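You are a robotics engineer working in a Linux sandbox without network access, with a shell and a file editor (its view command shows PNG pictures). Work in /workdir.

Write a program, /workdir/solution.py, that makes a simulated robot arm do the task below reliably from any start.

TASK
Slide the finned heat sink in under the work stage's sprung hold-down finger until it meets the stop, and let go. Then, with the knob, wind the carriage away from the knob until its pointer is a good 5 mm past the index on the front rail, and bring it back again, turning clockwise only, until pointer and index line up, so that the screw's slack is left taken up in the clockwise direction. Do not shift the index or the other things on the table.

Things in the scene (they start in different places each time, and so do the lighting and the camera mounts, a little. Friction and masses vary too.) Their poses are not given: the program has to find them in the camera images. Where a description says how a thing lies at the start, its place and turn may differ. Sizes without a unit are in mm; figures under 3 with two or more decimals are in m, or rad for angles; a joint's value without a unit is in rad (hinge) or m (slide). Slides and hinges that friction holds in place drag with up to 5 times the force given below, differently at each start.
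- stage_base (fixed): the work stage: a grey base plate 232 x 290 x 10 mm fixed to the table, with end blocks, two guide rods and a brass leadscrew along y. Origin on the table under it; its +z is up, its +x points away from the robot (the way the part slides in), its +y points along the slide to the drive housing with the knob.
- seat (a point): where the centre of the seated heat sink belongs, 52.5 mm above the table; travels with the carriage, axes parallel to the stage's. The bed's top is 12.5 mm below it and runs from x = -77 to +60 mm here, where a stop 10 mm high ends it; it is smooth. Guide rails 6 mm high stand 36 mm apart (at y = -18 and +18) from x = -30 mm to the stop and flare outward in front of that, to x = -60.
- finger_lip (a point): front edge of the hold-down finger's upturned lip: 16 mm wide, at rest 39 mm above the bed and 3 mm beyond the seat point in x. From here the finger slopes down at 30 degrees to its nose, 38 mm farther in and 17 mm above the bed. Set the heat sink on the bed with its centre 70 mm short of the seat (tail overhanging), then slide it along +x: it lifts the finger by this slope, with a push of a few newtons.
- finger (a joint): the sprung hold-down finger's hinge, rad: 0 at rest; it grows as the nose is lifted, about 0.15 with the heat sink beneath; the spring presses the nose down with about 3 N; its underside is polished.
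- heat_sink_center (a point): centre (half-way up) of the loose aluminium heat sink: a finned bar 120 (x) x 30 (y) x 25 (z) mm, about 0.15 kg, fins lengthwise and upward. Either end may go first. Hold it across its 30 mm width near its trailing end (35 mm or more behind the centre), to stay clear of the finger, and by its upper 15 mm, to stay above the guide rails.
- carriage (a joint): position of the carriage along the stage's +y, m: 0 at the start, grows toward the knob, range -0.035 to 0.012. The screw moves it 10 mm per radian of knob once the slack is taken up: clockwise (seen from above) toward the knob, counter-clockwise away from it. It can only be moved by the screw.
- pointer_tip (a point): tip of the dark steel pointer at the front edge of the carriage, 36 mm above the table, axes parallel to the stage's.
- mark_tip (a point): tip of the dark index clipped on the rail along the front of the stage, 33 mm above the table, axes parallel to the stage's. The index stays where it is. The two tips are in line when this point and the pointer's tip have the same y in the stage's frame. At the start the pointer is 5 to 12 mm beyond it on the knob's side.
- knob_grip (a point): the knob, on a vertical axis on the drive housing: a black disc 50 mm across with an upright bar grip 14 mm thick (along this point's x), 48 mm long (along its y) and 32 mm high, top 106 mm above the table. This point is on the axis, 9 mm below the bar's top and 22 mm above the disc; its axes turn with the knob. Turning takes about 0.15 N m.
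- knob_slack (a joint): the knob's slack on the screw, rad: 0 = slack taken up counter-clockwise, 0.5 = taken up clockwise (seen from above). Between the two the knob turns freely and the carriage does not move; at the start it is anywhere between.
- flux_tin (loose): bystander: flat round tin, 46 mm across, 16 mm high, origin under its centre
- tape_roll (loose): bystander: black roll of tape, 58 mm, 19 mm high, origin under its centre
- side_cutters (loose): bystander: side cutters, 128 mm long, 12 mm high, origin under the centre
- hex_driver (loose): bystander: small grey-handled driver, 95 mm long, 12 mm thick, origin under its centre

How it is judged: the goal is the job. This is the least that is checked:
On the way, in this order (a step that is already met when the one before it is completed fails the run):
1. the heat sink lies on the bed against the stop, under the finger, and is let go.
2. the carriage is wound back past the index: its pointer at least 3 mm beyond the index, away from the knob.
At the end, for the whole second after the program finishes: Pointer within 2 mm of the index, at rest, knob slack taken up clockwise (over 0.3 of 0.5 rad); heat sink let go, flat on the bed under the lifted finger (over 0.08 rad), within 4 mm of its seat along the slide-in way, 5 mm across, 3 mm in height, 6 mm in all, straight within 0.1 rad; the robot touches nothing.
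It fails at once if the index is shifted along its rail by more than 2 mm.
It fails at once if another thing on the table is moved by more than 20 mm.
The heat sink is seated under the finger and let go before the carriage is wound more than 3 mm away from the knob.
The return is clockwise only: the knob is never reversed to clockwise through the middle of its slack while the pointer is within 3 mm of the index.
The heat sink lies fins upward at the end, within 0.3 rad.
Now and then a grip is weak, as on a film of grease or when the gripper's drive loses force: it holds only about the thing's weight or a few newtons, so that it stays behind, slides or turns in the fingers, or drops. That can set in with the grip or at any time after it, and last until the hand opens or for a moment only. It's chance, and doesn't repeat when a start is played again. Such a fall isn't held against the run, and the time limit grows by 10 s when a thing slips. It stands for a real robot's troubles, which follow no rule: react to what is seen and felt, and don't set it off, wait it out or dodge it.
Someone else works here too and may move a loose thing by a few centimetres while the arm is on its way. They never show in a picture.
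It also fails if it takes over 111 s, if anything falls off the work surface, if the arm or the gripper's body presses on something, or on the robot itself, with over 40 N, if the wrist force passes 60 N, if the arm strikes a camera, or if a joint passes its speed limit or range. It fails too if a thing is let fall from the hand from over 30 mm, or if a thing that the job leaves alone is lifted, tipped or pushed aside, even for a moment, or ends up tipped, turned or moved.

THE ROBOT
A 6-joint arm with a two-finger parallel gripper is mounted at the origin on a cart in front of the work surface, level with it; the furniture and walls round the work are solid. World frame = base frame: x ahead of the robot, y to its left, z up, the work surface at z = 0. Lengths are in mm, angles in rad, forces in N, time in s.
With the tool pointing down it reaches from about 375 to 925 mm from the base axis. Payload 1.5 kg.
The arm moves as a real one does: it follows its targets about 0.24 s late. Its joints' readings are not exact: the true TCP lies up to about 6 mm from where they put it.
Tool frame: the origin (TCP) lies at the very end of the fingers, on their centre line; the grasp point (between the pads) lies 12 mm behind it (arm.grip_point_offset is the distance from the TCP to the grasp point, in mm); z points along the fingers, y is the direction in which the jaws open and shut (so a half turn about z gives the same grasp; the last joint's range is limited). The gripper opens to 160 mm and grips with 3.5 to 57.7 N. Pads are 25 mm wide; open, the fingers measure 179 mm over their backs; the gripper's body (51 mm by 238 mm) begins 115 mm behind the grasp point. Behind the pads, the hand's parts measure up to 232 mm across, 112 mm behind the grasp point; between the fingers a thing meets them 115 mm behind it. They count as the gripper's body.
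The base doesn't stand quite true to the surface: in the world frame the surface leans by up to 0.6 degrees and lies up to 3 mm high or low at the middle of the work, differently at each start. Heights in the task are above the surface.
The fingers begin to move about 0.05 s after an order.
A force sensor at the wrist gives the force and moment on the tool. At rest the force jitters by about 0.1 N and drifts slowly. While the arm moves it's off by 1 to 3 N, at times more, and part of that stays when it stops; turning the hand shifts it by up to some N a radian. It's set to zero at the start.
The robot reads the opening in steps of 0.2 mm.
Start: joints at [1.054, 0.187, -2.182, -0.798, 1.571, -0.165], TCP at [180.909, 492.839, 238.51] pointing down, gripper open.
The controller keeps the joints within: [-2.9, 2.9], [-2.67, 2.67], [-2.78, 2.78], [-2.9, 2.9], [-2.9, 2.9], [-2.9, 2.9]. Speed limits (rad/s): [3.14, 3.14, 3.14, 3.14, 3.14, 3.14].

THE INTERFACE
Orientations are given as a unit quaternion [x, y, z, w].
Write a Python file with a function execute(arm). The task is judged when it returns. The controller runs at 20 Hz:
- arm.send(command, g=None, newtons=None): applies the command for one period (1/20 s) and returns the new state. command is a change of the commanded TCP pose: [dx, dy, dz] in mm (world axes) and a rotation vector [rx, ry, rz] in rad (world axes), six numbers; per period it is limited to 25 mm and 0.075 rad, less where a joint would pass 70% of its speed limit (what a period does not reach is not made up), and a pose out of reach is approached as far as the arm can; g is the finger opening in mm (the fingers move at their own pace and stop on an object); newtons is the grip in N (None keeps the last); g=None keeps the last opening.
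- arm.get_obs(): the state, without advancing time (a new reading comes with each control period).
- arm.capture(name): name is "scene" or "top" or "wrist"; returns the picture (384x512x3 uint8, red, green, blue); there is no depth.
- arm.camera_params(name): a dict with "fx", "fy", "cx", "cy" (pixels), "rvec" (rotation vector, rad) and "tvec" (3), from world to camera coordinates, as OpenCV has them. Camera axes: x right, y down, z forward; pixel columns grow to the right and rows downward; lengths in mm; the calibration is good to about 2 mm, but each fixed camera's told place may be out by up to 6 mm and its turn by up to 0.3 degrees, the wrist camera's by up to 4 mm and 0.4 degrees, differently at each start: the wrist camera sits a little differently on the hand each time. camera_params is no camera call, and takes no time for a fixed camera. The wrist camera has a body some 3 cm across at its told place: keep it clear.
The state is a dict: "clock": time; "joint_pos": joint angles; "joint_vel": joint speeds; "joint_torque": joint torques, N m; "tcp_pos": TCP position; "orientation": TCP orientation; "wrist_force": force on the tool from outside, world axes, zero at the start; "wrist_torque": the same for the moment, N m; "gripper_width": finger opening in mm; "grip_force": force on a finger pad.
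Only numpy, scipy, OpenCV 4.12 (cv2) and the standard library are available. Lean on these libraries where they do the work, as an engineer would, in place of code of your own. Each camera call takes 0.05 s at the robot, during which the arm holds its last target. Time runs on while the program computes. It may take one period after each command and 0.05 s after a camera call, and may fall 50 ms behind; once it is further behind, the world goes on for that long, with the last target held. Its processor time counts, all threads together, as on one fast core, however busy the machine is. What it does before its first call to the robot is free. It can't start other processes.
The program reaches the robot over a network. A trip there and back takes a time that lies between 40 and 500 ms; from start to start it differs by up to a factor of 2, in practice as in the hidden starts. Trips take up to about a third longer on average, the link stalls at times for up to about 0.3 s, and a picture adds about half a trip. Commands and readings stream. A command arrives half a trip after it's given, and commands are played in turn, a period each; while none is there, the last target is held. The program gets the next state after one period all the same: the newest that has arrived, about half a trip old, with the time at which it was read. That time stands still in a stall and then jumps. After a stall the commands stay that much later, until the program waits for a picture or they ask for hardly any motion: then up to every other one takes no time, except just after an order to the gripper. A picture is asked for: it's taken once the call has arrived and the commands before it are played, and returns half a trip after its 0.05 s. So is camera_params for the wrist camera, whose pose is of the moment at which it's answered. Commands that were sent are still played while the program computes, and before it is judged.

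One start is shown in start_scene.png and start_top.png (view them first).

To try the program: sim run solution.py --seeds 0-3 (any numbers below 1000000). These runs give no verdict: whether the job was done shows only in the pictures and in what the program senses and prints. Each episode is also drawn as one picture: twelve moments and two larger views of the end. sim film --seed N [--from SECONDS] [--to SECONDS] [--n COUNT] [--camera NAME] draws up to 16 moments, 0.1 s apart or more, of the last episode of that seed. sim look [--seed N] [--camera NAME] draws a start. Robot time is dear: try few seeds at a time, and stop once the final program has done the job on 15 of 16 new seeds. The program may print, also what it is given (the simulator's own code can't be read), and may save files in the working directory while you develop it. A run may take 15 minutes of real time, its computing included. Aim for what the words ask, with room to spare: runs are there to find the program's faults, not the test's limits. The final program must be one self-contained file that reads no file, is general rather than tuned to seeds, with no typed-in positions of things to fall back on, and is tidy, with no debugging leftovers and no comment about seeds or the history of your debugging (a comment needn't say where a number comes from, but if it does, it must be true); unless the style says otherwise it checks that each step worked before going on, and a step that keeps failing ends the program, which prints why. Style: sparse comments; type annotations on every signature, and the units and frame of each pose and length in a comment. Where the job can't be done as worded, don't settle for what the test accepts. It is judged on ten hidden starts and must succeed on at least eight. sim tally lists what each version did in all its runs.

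View /workdir/start_scene.png

View /workdir/start_top.png

```bash
cd /workdir; ls -la; sim --help; sim run --help; sim look --help; sim film --help; nproc; python3 --version
```

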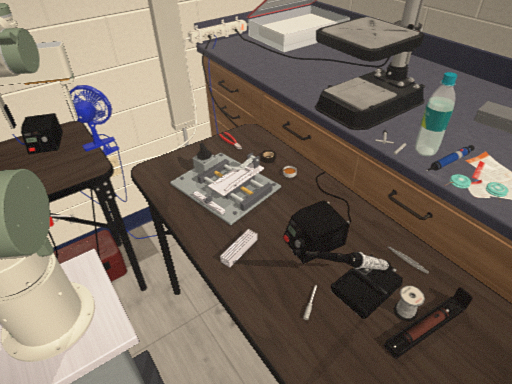

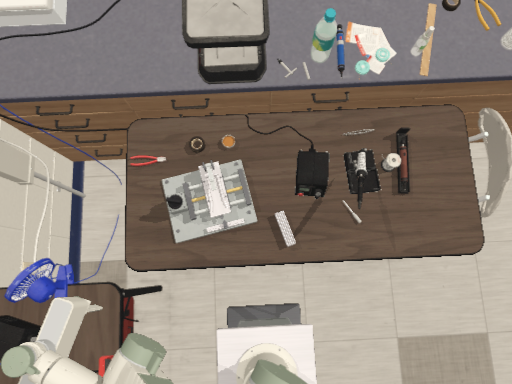

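```text
total 600
drwxr-xr-x  3 agent agent   4096 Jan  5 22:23 .
drwxr-xr-x 23 root  root    4096 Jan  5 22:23 ..
drwxr-xr-x  2 agent agent   4096 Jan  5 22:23 pics
-rw-r--r--  1 agent agent 365710 Jan  1  1970 start_scene.png
-rw-r--r--  1 agent agent 230025 Jan  1  1970 start_top.png
usage: sim [-h] {run,look,film,tally} ...

positional arguments:
  {run,look,film,tally}

options:
  -h, --help            show this help message and exit
usage: sim run [-h] [--seeds SEEDS] [--film] program

positional arguments:
  program

options:
  -h, --help     show this help message and exit
  --seeds SEEDS
  --film
usage: sim look [-h] [--seed SEED] [--camera CAMERA]

options:
  -h, --help       show this help message and exit
  --seed SEED
  --camera CAMERA
usage: sim film [-h] [--seed SEED] [--from START] [--to STOP] [--n N]
                [--camera CAMERA]

options:
  -h, --help       show this help message and exit
  --seed SEED
  --from START
  --to STOP
  --n N
  --camera CAMERA
4
Python 3.13.15
```

```bash
cd /workdir; ls pics; for s in 1 2 3 4 5 6; do sim look --seed $s --camera top; done; sim look --seed 1 --camera wrist; sim look --seed 1; ls pics
```

```text
picture: /workdir/pics/look_1.png
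picture: /workdir/pics/look_2.png
picture: /workdir/pics/look_3.png
picture: /workdir/pics/look_4.png
picture: /workdir/pics/look_5.png
picture: /workdir/pics/look_6.png
picture: /workdir/pics/look_7.png
picture: /workdir/pics/look_8.png
look_1.png
look_2.png
look_3.png
look_4.png
look_5.png
look_6.png
look_7.png
look_8.png
```

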